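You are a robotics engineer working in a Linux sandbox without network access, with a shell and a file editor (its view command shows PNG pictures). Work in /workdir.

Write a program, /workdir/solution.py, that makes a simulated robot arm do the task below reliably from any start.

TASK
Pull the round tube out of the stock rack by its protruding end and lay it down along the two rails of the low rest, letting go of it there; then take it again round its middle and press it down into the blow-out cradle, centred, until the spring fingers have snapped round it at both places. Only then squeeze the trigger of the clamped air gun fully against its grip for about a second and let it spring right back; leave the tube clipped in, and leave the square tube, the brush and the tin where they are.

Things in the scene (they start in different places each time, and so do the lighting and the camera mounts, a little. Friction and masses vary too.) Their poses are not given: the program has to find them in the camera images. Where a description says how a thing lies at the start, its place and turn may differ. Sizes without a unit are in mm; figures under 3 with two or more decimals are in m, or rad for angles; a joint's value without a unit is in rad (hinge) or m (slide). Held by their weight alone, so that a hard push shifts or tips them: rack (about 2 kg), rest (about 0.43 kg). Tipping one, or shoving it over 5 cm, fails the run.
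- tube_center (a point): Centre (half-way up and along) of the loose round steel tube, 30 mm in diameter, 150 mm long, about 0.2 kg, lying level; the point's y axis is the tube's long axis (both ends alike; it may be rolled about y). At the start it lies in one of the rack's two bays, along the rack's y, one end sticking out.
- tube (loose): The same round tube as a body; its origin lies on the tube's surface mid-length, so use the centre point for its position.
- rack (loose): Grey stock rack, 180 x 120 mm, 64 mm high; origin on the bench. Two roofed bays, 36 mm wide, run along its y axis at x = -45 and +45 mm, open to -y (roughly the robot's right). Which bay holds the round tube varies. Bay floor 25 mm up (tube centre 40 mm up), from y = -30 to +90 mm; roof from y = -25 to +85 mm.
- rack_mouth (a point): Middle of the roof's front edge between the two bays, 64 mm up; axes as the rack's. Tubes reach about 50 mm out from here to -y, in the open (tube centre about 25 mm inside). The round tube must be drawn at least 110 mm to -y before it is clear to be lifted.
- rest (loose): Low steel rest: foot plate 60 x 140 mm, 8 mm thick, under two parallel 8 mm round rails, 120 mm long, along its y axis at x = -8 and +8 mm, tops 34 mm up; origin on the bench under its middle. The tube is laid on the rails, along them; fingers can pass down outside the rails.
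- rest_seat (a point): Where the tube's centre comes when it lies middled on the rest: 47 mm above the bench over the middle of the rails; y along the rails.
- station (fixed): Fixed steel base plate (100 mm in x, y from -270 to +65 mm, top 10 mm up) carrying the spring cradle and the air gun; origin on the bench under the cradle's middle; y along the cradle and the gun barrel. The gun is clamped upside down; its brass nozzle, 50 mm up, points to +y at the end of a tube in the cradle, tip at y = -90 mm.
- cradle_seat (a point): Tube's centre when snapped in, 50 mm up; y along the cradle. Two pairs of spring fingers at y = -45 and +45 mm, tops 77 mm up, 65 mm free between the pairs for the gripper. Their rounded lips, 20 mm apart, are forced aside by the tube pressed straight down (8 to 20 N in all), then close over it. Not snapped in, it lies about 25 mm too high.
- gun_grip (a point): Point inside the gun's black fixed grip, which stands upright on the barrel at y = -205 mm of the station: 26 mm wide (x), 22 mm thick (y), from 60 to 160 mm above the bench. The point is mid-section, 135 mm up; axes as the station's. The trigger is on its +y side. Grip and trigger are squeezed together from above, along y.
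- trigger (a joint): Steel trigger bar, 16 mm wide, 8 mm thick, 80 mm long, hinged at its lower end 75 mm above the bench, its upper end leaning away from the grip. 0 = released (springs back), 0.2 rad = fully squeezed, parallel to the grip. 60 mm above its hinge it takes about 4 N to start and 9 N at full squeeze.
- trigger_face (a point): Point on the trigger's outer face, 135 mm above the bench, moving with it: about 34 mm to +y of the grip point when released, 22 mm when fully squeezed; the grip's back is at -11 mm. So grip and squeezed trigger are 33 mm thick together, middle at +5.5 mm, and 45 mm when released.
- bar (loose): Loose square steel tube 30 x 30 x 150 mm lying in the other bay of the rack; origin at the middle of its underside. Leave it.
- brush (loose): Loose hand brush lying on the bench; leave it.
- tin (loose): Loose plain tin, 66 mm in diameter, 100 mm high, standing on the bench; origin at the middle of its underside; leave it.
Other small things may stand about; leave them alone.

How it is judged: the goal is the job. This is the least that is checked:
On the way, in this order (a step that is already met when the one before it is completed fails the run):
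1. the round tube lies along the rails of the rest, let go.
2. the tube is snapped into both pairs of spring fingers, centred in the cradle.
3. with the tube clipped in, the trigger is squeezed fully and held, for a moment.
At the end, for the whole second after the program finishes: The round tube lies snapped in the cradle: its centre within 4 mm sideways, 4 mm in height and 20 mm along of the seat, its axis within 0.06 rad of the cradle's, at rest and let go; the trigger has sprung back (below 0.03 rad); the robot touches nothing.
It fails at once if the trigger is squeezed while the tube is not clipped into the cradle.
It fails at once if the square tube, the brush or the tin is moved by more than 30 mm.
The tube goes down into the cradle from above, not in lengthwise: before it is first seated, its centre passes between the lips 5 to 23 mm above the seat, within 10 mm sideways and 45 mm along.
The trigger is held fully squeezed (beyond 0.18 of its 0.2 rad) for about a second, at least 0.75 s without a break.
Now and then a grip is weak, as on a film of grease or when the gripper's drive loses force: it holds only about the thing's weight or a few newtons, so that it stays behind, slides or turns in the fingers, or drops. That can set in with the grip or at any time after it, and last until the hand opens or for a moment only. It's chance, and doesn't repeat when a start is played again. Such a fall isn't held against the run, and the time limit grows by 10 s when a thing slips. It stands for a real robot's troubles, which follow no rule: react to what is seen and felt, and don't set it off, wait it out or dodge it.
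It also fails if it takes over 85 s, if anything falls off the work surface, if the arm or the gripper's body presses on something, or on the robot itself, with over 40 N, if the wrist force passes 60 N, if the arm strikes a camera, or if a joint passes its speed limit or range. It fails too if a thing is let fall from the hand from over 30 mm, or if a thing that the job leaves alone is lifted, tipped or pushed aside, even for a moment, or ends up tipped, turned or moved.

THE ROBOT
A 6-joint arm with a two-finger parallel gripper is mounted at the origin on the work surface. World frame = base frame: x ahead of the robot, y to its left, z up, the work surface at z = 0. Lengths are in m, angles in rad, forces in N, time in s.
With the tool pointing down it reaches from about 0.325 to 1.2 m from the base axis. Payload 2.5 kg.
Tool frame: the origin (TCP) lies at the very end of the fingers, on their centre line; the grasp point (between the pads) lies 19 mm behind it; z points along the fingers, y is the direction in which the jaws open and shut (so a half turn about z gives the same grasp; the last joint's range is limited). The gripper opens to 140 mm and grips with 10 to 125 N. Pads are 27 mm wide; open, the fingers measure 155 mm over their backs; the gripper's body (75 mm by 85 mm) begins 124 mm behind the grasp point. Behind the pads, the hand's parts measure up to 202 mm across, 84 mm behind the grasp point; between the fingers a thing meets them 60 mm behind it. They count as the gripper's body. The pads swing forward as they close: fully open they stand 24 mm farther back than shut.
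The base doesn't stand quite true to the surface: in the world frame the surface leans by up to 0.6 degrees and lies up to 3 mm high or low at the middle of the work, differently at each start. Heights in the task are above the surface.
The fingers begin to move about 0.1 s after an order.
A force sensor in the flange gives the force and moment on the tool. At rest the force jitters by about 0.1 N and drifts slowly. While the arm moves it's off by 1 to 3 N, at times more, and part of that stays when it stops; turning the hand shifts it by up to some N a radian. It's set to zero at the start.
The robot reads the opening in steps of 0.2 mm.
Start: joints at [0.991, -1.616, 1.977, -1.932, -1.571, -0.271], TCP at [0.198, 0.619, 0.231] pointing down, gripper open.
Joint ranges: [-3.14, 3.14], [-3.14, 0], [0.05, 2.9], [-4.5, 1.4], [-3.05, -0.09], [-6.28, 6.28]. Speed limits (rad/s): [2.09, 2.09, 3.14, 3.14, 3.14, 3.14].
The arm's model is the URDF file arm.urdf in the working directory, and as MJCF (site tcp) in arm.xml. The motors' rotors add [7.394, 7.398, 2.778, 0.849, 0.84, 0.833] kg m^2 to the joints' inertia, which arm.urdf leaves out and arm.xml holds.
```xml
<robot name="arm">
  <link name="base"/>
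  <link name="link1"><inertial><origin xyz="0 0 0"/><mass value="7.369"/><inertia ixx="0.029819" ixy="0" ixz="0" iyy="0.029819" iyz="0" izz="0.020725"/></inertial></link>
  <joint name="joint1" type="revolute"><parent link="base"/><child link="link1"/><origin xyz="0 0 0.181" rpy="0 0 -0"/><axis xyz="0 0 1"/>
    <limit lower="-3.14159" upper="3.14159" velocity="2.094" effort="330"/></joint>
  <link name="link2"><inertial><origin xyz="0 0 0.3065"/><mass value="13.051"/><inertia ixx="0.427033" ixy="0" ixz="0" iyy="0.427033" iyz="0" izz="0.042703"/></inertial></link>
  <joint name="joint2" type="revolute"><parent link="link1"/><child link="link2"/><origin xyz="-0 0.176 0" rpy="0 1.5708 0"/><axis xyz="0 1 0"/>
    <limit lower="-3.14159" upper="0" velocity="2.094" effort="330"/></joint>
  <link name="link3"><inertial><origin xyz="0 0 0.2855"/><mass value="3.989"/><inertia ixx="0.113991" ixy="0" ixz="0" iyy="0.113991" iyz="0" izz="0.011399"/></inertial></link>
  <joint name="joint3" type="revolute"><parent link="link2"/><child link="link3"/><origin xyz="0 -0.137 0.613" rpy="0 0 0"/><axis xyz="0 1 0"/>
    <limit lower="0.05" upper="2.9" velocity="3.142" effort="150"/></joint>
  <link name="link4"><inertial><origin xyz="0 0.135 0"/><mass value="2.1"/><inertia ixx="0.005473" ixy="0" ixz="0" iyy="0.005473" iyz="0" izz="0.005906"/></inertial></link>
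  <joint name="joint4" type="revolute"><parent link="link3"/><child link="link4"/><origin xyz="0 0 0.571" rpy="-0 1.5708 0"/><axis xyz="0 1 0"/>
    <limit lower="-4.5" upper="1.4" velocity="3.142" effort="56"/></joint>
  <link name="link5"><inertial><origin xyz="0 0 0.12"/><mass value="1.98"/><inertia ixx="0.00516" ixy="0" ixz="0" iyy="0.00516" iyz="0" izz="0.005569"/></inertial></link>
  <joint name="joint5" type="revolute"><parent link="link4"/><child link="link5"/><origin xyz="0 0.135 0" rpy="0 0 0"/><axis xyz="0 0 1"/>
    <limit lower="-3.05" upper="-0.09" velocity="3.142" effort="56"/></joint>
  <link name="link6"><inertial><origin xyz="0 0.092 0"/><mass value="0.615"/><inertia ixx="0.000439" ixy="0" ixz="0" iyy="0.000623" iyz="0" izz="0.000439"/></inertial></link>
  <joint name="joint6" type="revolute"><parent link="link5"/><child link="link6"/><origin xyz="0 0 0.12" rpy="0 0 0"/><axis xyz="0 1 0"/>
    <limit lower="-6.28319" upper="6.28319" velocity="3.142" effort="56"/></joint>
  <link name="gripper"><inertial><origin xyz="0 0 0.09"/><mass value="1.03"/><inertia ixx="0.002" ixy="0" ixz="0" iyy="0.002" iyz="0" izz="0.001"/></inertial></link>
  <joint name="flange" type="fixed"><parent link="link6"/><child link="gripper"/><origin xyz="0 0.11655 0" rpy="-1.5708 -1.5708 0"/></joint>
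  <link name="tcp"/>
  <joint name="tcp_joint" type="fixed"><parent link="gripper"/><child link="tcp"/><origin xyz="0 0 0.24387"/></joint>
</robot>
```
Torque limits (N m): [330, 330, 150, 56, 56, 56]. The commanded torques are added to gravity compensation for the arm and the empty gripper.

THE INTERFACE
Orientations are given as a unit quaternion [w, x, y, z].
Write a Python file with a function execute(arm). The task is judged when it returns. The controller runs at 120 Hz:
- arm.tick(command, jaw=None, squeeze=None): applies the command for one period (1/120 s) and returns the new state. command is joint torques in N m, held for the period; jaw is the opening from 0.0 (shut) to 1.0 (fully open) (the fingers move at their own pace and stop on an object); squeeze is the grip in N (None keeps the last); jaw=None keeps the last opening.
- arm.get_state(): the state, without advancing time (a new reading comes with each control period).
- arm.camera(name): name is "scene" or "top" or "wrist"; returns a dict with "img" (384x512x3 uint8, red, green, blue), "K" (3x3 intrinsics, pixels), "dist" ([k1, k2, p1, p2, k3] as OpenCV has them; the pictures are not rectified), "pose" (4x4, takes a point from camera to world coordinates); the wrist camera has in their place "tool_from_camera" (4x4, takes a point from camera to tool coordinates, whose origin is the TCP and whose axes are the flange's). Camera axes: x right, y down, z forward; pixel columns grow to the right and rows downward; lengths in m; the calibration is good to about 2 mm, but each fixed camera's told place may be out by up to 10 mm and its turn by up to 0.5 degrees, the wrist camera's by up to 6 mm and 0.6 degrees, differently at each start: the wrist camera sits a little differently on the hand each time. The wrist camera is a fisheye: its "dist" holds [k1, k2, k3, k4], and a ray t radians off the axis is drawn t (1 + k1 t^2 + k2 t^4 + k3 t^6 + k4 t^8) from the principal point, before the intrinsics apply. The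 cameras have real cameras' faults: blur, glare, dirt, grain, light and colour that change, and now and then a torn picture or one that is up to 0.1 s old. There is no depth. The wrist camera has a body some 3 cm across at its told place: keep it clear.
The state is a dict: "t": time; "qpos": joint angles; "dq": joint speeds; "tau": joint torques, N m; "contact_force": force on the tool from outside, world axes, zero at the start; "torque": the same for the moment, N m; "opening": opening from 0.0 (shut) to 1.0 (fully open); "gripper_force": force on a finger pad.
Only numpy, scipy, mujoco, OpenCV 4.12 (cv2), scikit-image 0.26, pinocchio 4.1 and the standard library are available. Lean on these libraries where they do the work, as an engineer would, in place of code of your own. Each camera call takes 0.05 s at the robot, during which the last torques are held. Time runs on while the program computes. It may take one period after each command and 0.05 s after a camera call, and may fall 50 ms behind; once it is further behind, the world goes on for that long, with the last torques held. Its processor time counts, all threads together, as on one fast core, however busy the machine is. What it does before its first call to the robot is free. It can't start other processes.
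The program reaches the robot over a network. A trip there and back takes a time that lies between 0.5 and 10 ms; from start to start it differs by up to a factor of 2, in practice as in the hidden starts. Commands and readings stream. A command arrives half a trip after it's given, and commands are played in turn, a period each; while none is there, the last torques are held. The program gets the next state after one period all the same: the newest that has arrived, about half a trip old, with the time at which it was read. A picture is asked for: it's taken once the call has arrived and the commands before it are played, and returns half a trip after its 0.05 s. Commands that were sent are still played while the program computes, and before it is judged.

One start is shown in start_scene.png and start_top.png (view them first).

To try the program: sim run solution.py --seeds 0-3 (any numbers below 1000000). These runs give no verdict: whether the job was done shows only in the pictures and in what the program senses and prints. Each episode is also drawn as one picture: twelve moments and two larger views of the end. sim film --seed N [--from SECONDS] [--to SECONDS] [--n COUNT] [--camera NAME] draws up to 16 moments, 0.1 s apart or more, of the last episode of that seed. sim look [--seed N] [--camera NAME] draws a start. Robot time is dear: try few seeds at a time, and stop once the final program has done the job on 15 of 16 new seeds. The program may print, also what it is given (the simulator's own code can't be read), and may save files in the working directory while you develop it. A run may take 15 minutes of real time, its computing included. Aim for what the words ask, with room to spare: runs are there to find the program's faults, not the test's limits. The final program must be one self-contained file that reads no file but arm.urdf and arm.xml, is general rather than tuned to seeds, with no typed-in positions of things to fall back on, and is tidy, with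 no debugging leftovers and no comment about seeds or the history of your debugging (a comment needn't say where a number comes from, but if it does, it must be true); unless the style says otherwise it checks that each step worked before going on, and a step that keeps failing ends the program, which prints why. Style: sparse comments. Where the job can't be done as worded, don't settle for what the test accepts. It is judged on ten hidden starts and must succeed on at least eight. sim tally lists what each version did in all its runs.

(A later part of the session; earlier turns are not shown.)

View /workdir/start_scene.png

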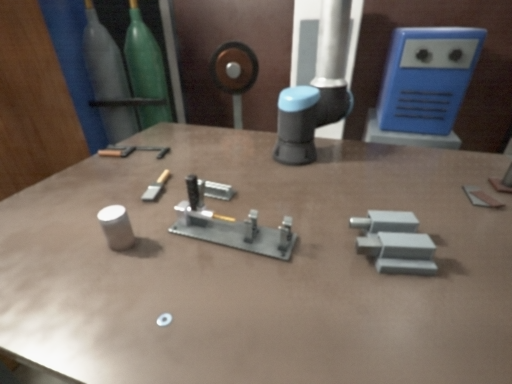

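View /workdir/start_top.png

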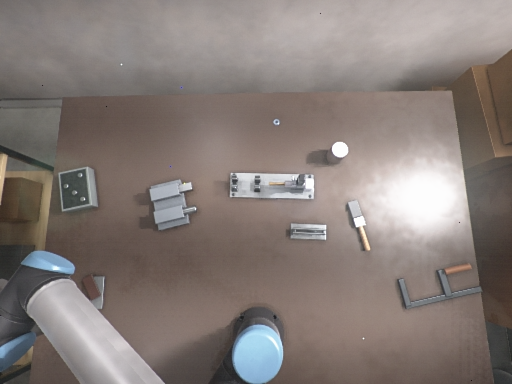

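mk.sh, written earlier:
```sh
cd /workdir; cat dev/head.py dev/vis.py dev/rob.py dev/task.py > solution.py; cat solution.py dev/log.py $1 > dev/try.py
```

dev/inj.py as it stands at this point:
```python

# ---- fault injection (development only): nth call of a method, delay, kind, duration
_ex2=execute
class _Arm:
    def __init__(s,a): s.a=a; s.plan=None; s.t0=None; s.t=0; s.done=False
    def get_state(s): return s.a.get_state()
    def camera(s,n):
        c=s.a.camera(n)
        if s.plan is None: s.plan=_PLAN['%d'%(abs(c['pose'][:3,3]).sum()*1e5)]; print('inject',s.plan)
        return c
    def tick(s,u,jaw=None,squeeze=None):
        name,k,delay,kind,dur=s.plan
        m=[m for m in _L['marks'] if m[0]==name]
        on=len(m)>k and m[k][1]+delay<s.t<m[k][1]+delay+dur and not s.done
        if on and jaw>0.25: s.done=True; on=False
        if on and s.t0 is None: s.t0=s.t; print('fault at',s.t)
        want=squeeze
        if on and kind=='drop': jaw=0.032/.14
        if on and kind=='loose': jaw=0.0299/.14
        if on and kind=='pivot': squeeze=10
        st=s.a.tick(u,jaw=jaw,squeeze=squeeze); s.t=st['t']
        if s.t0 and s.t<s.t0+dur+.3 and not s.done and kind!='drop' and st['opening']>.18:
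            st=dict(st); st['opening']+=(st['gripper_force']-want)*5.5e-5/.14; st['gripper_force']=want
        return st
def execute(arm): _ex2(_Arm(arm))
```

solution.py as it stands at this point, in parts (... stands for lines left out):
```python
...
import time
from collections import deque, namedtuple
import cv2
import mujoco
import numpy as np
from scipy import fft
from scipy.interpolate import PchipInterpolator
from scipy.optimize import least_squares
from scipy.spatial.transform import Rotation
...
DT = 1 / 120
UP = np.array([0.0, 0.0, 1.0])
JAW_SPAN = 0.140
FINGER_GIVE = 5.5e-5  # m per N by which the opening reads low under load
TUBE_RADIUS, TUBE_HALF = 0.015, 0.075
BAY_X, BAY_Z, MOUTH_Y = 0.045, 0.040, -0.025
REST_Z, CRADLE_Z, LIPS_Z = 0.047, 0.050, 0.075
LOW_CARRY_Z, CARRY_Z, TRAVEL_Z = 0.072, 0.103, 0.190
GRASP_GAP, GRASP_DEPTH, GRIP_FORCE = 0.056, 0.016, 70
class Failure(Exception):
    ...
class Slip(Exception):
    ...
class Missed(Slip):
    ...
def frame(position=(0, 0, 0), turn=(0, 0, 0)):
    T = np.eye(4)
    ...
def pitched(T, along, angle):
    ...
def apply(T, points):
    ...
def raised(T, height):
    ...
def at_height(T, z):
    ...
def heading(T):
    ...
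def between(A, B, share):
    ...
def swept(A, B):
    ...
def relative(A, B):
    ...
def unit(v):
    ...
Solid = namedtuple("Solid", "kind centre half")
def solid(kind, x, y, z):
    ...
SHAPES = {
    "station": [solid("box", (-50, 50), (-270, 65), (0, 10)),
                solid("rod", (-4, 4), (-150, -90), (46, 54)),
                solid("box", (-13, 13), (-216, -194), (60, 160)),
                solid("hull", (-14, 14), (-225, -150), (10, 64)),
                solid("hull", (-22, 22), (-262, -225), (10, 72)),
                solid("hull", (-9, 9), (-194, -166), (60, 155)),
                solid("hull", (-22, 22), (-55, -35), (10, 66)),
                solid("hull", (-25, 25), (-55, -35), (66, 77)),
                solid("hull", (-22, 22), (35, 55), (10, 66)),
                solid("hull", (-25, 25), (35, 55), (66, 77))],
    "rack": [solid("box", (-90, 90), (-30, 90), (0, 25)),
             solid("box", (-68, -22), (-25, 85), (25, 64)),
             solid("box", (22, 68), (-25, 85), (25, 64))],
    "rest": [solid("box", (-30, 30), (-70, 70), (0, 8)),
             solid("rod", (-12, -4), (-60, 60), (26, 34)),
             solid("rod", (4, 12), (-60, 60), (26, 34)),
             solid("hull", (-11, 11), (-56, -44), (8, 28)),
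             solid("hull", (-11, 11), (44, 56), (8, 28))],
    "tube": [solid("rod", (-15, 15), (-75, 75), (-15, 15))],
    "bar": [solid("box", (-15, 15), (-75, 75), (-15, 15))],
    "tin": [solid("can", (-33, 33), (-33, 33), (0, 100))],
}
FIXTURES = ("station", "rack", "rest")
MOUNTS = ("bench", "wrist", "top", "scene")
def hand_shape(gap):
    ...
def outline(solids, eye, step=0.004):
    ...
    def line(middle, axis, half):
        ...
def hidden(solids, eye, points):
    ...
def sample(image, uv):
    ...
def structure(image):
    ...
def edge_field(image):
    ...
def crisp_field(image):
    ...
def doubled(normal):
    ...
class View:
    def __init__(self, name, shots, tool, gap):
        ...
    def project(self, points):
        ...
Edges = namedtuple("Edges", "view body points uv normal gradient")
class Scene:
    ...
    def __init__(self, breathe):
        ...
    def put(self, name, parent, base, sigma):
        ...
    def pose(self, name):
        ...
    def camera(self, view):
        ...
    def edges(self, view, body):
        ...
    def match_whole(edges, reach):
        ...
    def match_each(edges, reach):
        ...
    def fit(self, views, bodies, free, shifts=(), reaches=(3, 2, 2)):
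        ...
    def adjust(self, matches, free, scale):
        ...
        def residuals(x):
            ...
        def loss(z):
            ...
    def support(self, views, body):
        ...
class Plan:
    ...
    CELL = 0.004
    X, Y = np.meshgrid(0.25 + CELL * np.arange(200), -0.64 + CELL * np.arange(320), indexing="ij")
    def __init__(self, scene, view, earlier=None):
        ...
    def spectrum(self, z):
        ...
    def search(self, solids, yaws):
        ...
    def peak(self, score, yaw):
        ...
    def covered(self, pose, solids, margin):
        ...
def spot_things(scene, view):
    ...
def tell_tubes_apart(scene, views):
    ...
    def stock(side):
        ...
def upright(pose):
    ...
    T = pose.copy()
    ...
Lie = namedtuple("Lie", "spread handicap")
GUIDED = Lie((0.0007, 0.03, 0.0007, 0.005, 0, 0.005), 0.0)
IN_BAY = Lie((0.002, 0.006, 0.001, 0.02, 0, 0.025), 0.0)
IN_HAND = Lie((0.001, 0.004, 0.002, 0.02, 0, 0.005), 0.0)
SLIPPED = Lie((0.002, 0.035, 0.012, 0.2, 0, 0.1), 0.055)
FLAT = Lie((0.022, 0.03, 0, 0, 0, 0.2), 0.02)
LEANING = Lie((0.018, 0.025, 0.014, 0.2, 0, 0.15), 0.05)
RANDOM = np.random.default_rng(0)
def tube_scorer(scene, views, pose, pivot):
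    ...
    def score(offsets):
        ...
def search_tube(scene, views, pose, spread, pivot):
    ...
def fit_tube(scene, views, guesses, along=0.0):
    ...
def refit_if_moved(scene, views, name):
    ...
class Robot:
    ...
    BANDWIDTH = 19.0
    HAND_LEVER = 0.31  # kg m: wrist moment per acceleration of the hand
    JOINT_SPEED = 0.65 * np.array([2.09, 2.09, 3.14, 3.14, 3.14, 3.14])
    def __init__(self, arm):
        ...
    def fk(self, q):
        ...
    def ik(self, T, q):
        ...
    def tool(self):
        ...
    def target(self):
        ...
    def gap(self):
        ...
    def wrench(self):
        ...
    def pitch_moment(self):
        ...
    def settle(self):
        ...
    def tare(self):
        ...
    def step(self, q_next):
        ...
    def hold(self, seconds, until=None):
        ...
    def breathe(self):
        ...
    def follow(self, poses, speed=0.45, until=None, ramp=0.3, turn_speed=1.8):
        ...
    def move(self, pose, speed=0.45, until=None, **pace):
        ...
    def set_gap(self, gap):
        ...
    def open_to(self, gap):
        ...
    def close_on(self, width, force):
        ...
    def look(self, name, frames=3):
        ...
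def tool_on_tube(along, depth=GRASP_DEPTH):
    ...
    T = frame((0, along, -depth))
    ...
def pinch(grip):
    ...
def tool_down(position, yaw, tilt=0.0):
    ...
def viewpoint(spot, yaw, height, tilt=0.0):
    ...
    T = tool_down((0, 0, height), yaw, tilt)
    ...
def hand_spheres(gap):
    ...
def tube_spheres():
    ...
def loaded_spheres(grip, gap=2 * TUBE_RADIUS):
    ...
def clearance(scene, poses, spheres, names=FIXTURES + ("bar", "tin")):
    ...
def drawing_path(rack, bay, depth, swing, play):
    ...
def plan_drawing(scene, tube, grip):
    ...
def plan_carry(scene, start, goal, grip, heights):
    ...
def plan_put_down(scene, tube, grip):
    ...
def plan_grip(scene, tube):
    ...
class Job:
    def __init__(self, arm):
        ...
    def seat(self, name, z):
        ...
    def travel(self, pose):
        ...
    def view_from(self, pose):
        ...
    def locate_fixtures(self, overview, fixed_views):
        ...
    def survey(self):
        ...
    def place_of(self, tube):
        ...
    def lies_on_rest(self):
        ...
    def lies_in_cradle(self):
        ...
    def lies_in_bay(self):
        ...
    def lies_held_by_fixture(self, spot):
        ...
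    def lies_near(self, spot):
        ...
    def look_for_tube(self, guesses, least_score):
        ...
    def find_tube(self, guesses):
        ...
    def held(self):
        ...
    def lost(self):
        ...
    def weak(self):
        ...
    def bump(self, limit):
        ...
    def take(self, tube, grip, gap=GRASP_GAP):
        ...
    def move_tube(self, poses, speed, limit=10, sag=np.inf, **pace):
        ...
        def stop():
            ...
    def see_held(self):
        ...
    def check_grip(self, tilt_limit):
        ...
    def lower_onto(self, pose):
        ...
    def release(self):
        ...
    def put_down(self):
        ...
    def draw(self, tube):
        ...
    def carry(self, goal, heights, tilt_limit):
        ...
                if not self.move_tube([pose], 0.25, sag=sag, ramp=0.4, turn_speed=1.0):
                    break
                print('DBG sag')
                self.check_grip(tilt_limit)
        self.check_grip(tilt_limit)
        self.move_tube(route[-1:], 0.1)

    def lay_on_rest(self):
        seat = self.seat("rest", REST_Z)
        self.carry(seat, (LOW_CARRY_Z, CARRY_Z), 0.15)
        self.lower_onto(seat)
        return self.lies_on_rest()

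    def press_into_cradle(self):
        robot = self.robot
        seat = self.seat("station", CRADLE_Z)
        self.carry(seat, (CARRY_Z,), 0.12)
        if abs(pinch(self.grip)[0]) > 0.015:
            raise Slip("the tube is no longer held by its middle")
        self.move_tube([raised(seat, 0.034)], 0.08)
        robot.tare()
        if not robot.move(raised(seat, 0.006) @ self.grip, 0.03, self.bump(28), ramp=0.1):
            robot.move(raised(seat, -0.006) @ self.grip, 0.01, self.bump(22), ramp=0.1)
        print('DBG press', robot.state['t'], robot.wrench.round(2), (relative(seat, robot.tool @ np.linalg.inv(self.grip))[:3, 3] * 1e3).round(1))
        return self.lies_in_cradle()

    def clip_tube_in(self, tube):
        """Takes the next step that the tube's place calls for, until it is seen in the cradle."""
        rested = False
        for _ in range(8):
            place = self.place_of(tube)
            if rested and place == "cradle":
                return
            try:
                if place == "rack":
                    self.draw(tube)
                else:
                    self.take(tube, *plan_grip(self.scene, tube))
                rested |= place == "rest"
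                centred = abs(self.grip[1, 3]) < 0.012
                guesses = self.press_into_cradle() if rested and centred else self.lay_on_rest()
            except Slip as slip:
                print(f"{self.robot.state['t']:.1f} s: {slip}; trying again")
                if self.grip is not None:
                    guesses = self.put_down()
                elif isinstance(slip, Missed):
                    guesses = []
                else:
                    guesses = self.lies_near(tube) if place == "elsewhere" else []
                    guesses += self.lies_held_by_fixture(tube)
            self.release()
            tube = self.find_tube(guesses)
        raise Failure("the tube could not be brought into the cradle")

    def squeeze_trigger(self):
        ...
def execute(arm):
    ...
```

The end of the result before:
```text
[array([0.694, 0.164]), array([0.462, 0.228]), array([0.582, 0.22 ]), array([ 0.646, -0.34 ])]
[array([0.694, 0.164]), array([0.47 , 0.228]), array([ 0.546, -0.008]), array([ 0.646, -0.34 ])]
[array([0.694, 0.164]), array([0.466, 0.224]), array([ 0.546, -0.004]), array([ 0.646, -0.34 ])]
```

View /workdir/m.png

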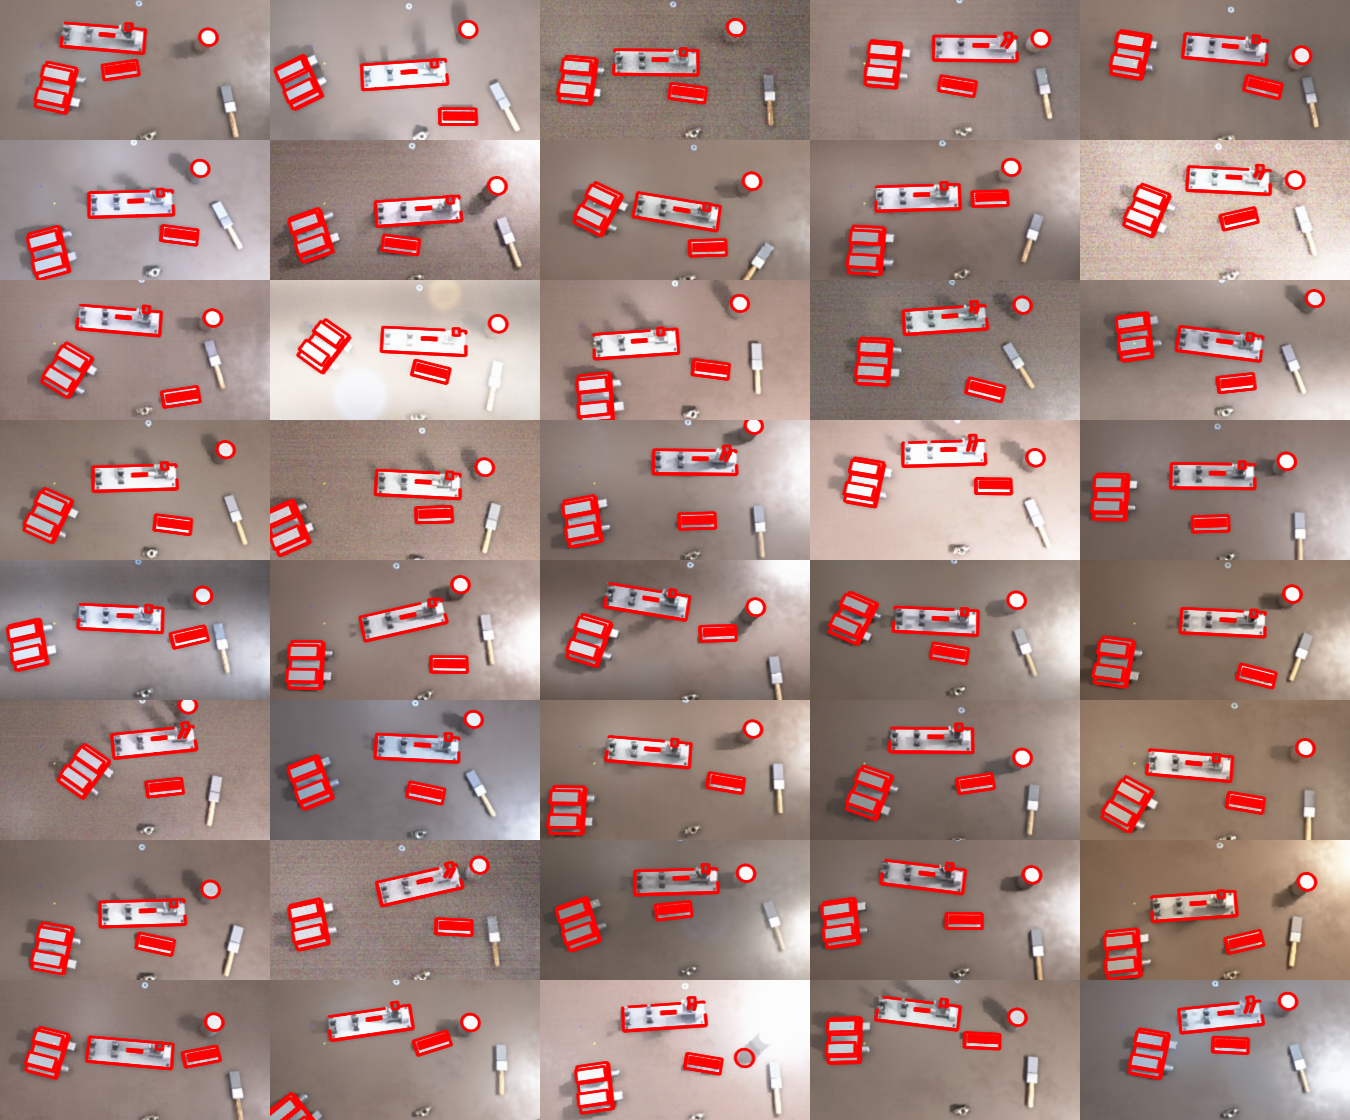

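```bash
cd /workdir; python - <<'E'
s=open('dev/inj.py').read()
s=s.replace('''        m=[m for m in _L['marks'] if m[0]==name]
''','''        c=[i for i,m in enumerate(_L['marks']) if m[0]==name]
        m=[m for m in _L['marks'][c[0]:] if m[0]=='move_tube'] if c else []
''')
open('dev/inj.py','w').write(s)
E
cat dev/inj.py > dev/i1.py; cat >> dev/i1.py <<'E'
_PLAN={'153387':('lay_on_rest',1,0.15,'loose',.45),'152291':('lay_on_rest',1,0.5,'drop',.8),'152367':('draw',0,1.2,'loose',9),'153402':('press_into_cradle',1,0.7,'drop',.8)}
E
sh dev/mk.sh dev/i1.py; time sim run dev/try.py --seeds 9,2,11,0
```

```text
seed 9: stopped at 0.00 s: the program stopped with an error, or used up its computing time (0.0 s)
  peaks (forces smoothed over 0.04 s; joint_speed as a share of its limit): {'wrist_N': 0.0, 'joint_speed': 0.0}
  printed:
    Traceback (most recent call last):
      File "/workdir/dev/try.py", line 1274, in execute
        try: _ex(arm)
             ~~~^^^^^
      File "/workdir/dev/try.py", line 1244, in execute
        job.clip_tube_in(job.survey())
                         ~~~~~~~~~~^^
      File "/workdir/dev/try.py", line 1269, in g
        return f(self,*a,**k)
      File "/workdir/dev/try.py", line 904, in survey
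        self.first_top = robot.look("top")
                         ~~~~~~~~~~^^^^^^^
      File "/workdir/dev/try.py", line 693, in look
        self.settle()
        ~~~~~~~~~~~^^
      File "/workdir/dev/try.py", line 601, in settle
        self.hold(DT)
        ~~~~~~~~~^^^^
      File "/workdir/dev/try.py", line 630, in hold
        self.step(self.refs[-1])
        ~~~~~~~~~^^^^^^^^^^^^^^^
      File "/workdir/dev/try.py", line 1256, in _s
        _step(self,q); st=self.state
        ~~~~~^^^^^^^^
      File "/workdir/dev/try.py", line 620, in step
        self.state = self.arm.tick(self.data.qfrc_inverse.copy(), jaw=self.jaw, squeeze=self.squeeze)
                     ~~~~~~~~~~~~~^^^^^^^^^^^^^^^^^^^^^^^^^^^^^^^^^^^^^^^^^^^^^^^^^^^^^^^^^^^^^^^^^^^
      File "/workdir/dev/try.py", line 1290, in tick
        name,k,delay,kind,dur=s.plan
        ^^^^^^^^^^^^^^^^^^^^^
    TypeError: cannot unpack non-iterable NoneType object
    
    During handling of the above exception, another exception occurred:
    
    Traceback (most recent call last):
      File "/workdir/dev/try.py", line 1304, in execute
        def execute(arm): _ex2(_Arm(arm))
                          ~~~~^^^^^^^^^^^
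      File "/workdir/dev/try.py", line 1277, in execute
        tag='%d'%(abs(_L['views'][0][1][0]['pose'][:3,3]).sum()*1e5)
                      ~~~~~~~~~~~^^^
    IndexError: list index out of range
seed 2: stopped at 0.00 s: the program stopped with an error, or used up its computing time (0.0 s)
  peaks (forces smoothed over 0.04 s; joint_speed as a share of its limit): {'wrist_N': 0.0, 'joint_speed': 0.0}
  printed:
    Traceback (most recent call last):
      File "/workdir/dev/try.py", line 1274, in execute
        try: _ex(arm)
             ~~~^^^^^
      File "/workdir/dev/try.py", line 1244, in execute
        job.clip_tube_in(job.survey())
                         ~~~~~~~~~~^^
      File "/workdir/dev/try.py", line 1269, in g
        return f(self,*a,**k)
      File "/workdir/dev/try.py", line 904, in survey
        self.first_top = robot.look("top")
                         ~~~~~~~~~~^^^^^^^
      File "/workdir/dev/try.py", line 693, in look
        self.settle()
        ~~~~~~~~~~~^^
      File "/workdir/dev/try.py", line 601, in settle
        self.hold(DT)
        ~~~~~~~~~^^^^
      File "/workdir/dev/try.py", line 630, in hold
        self.step(self.refs[-1])
        ~~~~~~~~~^^^^^^^^^^^^^^^
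      File "/workdir/dev/try.py", line 1256, in _s
        _step(self,q); st=self.state
        ~~~~~^^^^^^^^
      File "/workdir/dev/try.py", line 620, in step
        self.state = self.arm.tick(self.data.qfrc_inverse.copy(), jaw=self.jaw, squeeze=self.squeeze)
                     ~~~~~~~~~~~~~^^^^^^^^^^^^^^^^^^^^^^^^^^^^^^^^^^^^^^^^^^^^^^^^^^^^^^^^^^^^^^^^^^^
      File "/workdir/dev/try.py", line 1290, in tick
        name,k,delay,kind,dur=s.plan
        ^^^^^^^^^^^^^^^^^^^^^
    TypeError: cannot unpack non-iterable NoneType object
    
    During handling of the above exception, another exception occurred:
    
    Traceback (most recent call last):
      File "/workdir/dev/try.py", line 1304, in execute
        def execute(arm): _ex2(_Arm(arm))
                          ~~~~^^^^^^^^^^^
      File "/workdir/dev/try.py", line 1277, in execute
        tag='%d'%(abs(_L['views'][0][1][0]['pose'][:3,3]).sum()*1e5)
                      ~~~~~~~~~~~^^^
    IndexError: list index out of range
seed 11: stopped at 0.00 s: the program stopped with an error, or used up its computing time (0.0 s)
  peaks (forces smoothed over 0.04 s; joint_speed as a share of its limit): {'wrist_N': 0.0, 'joint_speed': 0.0}
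  printed:
    Traceback (most recent call last):
      File "/workdir/dev/try.py", line 1274, in execute
        try: _ex(arm)
             ~~~^^^^^
      File "/workdir/dev/try.py", line 1244, in execute
        job.clip_tube_in(job.survey())
                         ~~~~~~~~~~^^
      File "/workdir/dev/try.py", line 1269, in g
        return f(self,*a,**k)
      File "/workdir/dev/try.py", line 904, in survey
        self.first_top = robot.look("top")
                         ~~~~~~~~~~^^^^^^^
      File "/workdir/dev/try.py", line 693, in look
        self.settle()
        ~~~~~~~~~~~^^
      File "/workdir/dev/try.py", line 601, in settle
        self.hold(DT)
        ~~~~~~~~~^^^^
      File "/workdir/dev/try.py", line 630, in hold
        self.step(self.refs[-1])
        ~~~~~~~~~^^^^^^^^^^^^^^^
      File "/workdir/dev/try.py", line 1256, in _s
        _step(self,q); st=self.state
        ~~~~~^^^^^^^^
      File "/workdir/dev/try.py", line 620, in step
        self.state = self.arm.tick(self.data.qfrc_inverse.copy(), jaw=self.jaw, squeeze=self.squeeze)
                     ~~~~~~~~~~~~~^^^^^^^^^^^^^^^^^^^^^^^^^^^^^^^^^^^^^^^^^^^^^^^^^^^^^^^^^^^^^^^^^^^
      File "/workdir/dev/try.py", line 1290, in tick
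        name,k,delay,kind,dur=s.plan
        ^^^^^^^^^^^^^^^^^^^^^
    TypeError: cannot unpack non-iterable NoneType object
    
    During handling of the above exception, another exception occurred:
    
    Traceback (most recent call last):
      File "/workdir/dev/try.py", line 1304, in execute
        def execute(arm): _ex2(_Arm(arm))
                          ~~~~^^^^^^^^^^^
      File "/workdir/dev/try.py", line 1277, in execute
        tag='%d'%(abs(_L['views'][0][1][0]['pose'][:3,3]).sum()*1e5)
                      ~~~~~~~~~~~^^^
    IndexError: list index out of range
seed 0: stopped at 0.00 s: the program stopped with an error, or used up its computing time (0.0 s)
  peaks (forces smoothed over 0.04 s; joint_speed as a share of its limit): {'wrist_N': 0.0, 'joint_speed': 0.0}
  printed:
    Traceback (most recent call last):
      File "/workdir/dev/try.py", line 1274, in execute
        try: _ex(arm)
             ~~~^^^^^
      File "/workdir/dev/try.py", line 1244, in execute
        job.clip_tube_in(job.survey())
                         ~~~~~~~~~~^^
      File "/workdir/dev/try.py", line 1269, in g
        return f(self,*a,**k)
      File "/workdir/dev/try.py", line 904, in survey
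        self.first_top = robot.look("top")
                         ~~~~~~~~~~^^^^^^^
      File "/workdir/dev/try.py", line 693, in look
        self.settle()
        ~~~~~~~~~~~^^
      File "/workdir/dev/try.py", line 601, in settle
        self.hold(DT)
        ~~~~~~~~~^^^^
      File "/workdir/dev/try.py", line 630, in hold
        self.step(self.refs[-1])
        ~~~~~~~~~^^^^^^^^^^^^^^^
      File "/workdir/dev/try.py", line 1256, in _s
        _step(self,q); st=self.state
        ~~~~~^^^^^^^^
      File "/workdir/dev/try.py", line 620, in step
        self.state = self.arm.tick(self.data.qfrc_inverse.copy(), jaw=self.jaw, squeeze=self.squeeze)
                     ~~~~~~~~~~~~~^^^^^^^^^^^^^^^^^^^^^^^^^^^^^^^^^^^^^^^^^^^^^^^^^^^^^^^^^^^^^^^^^^^
      File "/workdir/dev/try.py", line 1290, in tick
        name,k,delay,kind,dur=s.plan
        ^^^^^^^^^^^^^^^^^^^^^
    TypeError: cannot unpack non-iterable NoneType object
    
    During handling of the above exception, another exception occurred:
    
    Traceback (most recent call last):
      File "/workdir/dev/try.py", line 1304, in execute
        def execute(arm): _ex2(_Arm(arm))
                          ~~~~^^^^^^^^^^^
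      File "/workdir/dev/try.py", line 1277, in execute
        tag='%d'%(abs(_L['views'][0][1][0]['pose'][:3,3]).sum()*1e5)
                      ~~~~~~~~~~~^^^
    IndexError: list index out of range
4 run

real	0m1.351s
user	0m0.031s
sys	0m0.005s
```

```bash
cd /workdir; sed -i "s/name,k,delay,kind,dur=s.plan$/name,k,delay,kind,dur=s.plan or ('x',0,0,'',0)/" dev/inj.py dev/i1.py; sh dev/mk.sh dev/i1.py; time sim run dev/try.py --seeds 9,2 | cut -c1-170
```

```text
seed 9: ran (63.2 s, 0.62 s of it while the program computed)
  peaks (forces smoothed over 0.04 s; joint_speed as a share of its limit): {'wrist_N': 18.87, 'joint_speed': 0.57}
  printed:
    inject ('lay_on_rest', 1, 0.15, 'loose', 0.45)
    DBG fixtures [0.67, 0.64, 0.62]
    DBG survey 13.35 0.26
    DBG swing 2.852018319288827e-17
    DBG take 15.7667 0.03 69.7 [-0.11 -0.08  3.04  0.01  0.21  0.01] [ 0.         -0.04810341 -0.013     ]
    DBG  fits [0.19, 0.15, 0.11, 0.09, 0.11]
    DBG grip 18.27 0.19 [ 0.4  0.  -2.6] [-0.002 -0.003] False
    DBG route 1 0.06986594201452107
    DBG  fits [0.24, 0.18, 0.12, 0.08, 0.13]
    DBG grip 19.8 0.24 [ 0.2  0.5 -3.1] [-0.005 -0.013] False
    fault at 19.9583
    DBG sag
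    DBG  fits [0.11, 0.1, 0.2, 0.18, 0.06]
    DBG grip 20.87 0.2 [  0.   -6.9 -31.2] [-0.013 -0.415] True
    20.9 s: the tube has moved in the fingers; trying again
    DBG  fits [0.11, 0.1, 0.21, 0.18, 0.05]
    DBG grip 21.47 0.21 [ -0.1  -6.9 -31.9] [-0.01  -0.412] True
    DBG  fits [0.14, 0.15, 0.11, 0.05, 0.1, 0.13, 0.07, -0.06]
    DBG tube 26.57 0.15 [12.6 -5.8  8.4] [0.008 0.027] elsewhere
    DBG spot [0.53398387 0.00399356] -0.38001743363007595
    DBG  fits [0.14, 0.14, 0.11, 0.06, 0.11, 0.12, 0.07, 0.04]
    DBG tube 34.53 0.14 [11.5 -0.9  7.6] [-0.114  0.019] elsewhere
    DBG take 36.9833 0.0295 69.0 [-0.14  0.26  3.7   0.09  0.2   0.01] [ 0.     0.    -0.016]
    DBG route 1 0.06986594201452107
    DBG  fits [0.15, 0.19, 0.18, 0.1, 0.06]
    DBG grip 38.17 0.19 [  0.2   1.4 -10.4] [ 0.001 -0.017] True
    DBG sag
    DBG  fits [0.22, 0.16, 0.14, 0.02, 0.09]
    DBG grip 39.53 0.22 [-0.1 -1.1  0.3] [-0.003 -0.015] False
    DBG  fits [0.33, 0.27, 0.2, 0.13, 0.17]
    DBG grip 40.45 0.33 [ 0.1 -0.8  0.7] [-0.    -0.007] False
    DBG lay 41.7833 70 [-0.65  0.35  3.29  0.15  0.32  0.01] [ 0.3 -0.1 -2.1]
    DBG  fits [0.26]
    DBG tube 45.09 0.26 [ 0.2 -0.4 -0.5] [-0.005 -0.004] rest
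    DBG take 47.4667 0.0305 69.3 [-1.06  1.32  3.95  0.18  0.47 -0.02] [ 0.     0.    -0.016]
    DBG route 1 0.09909470145643284
    DBG  fits [0.29, 0.23, 0.16, 0.15, 0.14]
    DBG grip 48.67 0.29 [ 0.2 -0.6 -1.6] [-0.005 -0.007] False
    DBG  fits [0.26, 0.19, 0.14, 0.1, 0.12]
    DBG grip 50.47 0.26 [ 0.4 -0.5 -2.2] [-0.003 -0.022] False
    DBG press 52.9667 [-8.43  2.37 15.46  0.67  2.81 -0.04] [-0.6  0.3 -0.4]
    DBG  fits [0.23, 0.17, 0.11, 0.11]
    DBG tube 56.46 0.23 [-0.4  1.   0.1] [-0.001 -0.001] cradle
    DBG trig 60.6667 True 0.03324924023801088 29.549822509288788 [-0.91 -2.07  4.83  0.16  0.35  0.04]
    DBG back 0.062304
    Done: the tube is clipped in and blown out.
    log 153387
seed 2: ran (57.78 s, 0.62 s of it while the program computed)
  peaks (forces smoothed over 0.04 s; joint_speed as a share of its limit): {'wrist_N': 20.18, 'joint_speed': 0.64}
  printed:
    inject ('lay_on_rest', 1, 0.5, 'drop', 0.8)
    DBG fixtures [0.83, 0.68, 0.66]
    DBG survey 12.75 0.25
    DBG swing -0.17999999999999997
    DBG take 15.425 0.0298 69.7 [-1.13 -0.    2.91 -0.02  0.19  0.02] [ 0.         -0.04882295 -0.013     ]
    DBG  fits [0.28, 0.22, 0.11, 0.1, 0.14]
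    DBG grip 18.04 0.28 [ 0.1 -0.4 -0.9] [0.001 0.008] False
    DBG route 1 0.07033072683770941
    DBG  fits [0.21, 0.15, 0.11, 0.07, 0.09]
    DBG grip 19.49 0.21 [-0.3 -0.9 -1. ] [0.006 0.011] False
    fault at 20.0
    20.3 s: the grip gave way; trying again
    DBG  fits [0.05, 0.13, 0.14, 0.2, 0.06]
    DBG grip 20.9 0.2 [  2.5   8.2 -74.2] [ 0.072 -0.697] True
    DBG lay 21.125 70 [-0.04 -0.08  0.15 -0.   -0.02 -0.  ] [18.2 27.8 46.6]
    DBG spot [0.49799953 0.04399677] -0.30999546432604536
    DBG  fits [0.27, 0.24, 0.17, 0.1, 0.15, 0.03, 0.17, 0.09]
    DBG tube 29.75 0.27 [-0.4  9.2  0. ] [0.016 0.   ] elsewhere
    DBG take 32.1583 0.0297 68.8 [-0.81  0.52  3.23  0.07  0.2  -0.  ] [ 0.     0.    -0.011]
    DBG route 1 0.07033072683770941
    DBG  fits [0.17, 0.12, 0.08, 0.1, 0.07]
    DBG grip 33.36 0.17 [ 0.2 -1.3 -2.3] [-0.003 -0.024] False
    DBG  fits [0.27, 0.22, 0.17, 0.16, 0.11]
    DBG grip 34.94 0.27 [-0.1 -1.  -2.5] [ 0.001 -0.025] False
    DBG lay 36.0417 70 [-0.38  0.9   3.82  0.12  0.21  0.02] [ 0.3 -0.   0.7]
    DBG  fits [0.21]
    DBG tube 39.23 0.21 [-0.2  0.3 -0.6] [-0.005  0.001] rest
    DBG take 41.5333 0.0302 69.1 [ 0.03  0.2   3.64  0.25  0.31 -0.02] [ 0.     0.    -0.016]
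    DBG route 1 0.10309500744067208
    DBG  fits [0.24, 0.18, 0.17, 0.11, 0.13]
    DBG grip 42.76 0.24 [-0.1 -0.9 -1.8] [ 0.002 -0.024] False
    DBG  fits [0.23, 0.17, 0.13, 0.14, 0.06]
    DBG grip 44.73 0.23 [ 0.3 -1.6  0.6] [-0.004 -0.025] False
    DBG press 47.25 [-8.55  0.33 16.93  0.24  2.95  0.11] [-0.1  0.2 -0.5]
    DBG  fits [0.25, 0.12, 0.1, 0.1]
    DBG tube 50.73 0.25 [-0.1 -0.4  0.2] [-0.     0.003] cradle
    DBG trig 54.9083 True 0.03324552466326952 29.48226660490036 [-2.11 -1.16  5.67  0.4   0.42  0.02]
    DBG back 0.064428
    Done: the tube is clipped in and blown out.
    log 152291
seed 2 drawn, picture: /workdir/pics/film_25_2.png
seed 9 drawn, picture: /workdir/pics/film_25_9.png
2 run

real	2m2.512s
user	0m0.042s
sys	0m0.004s
```

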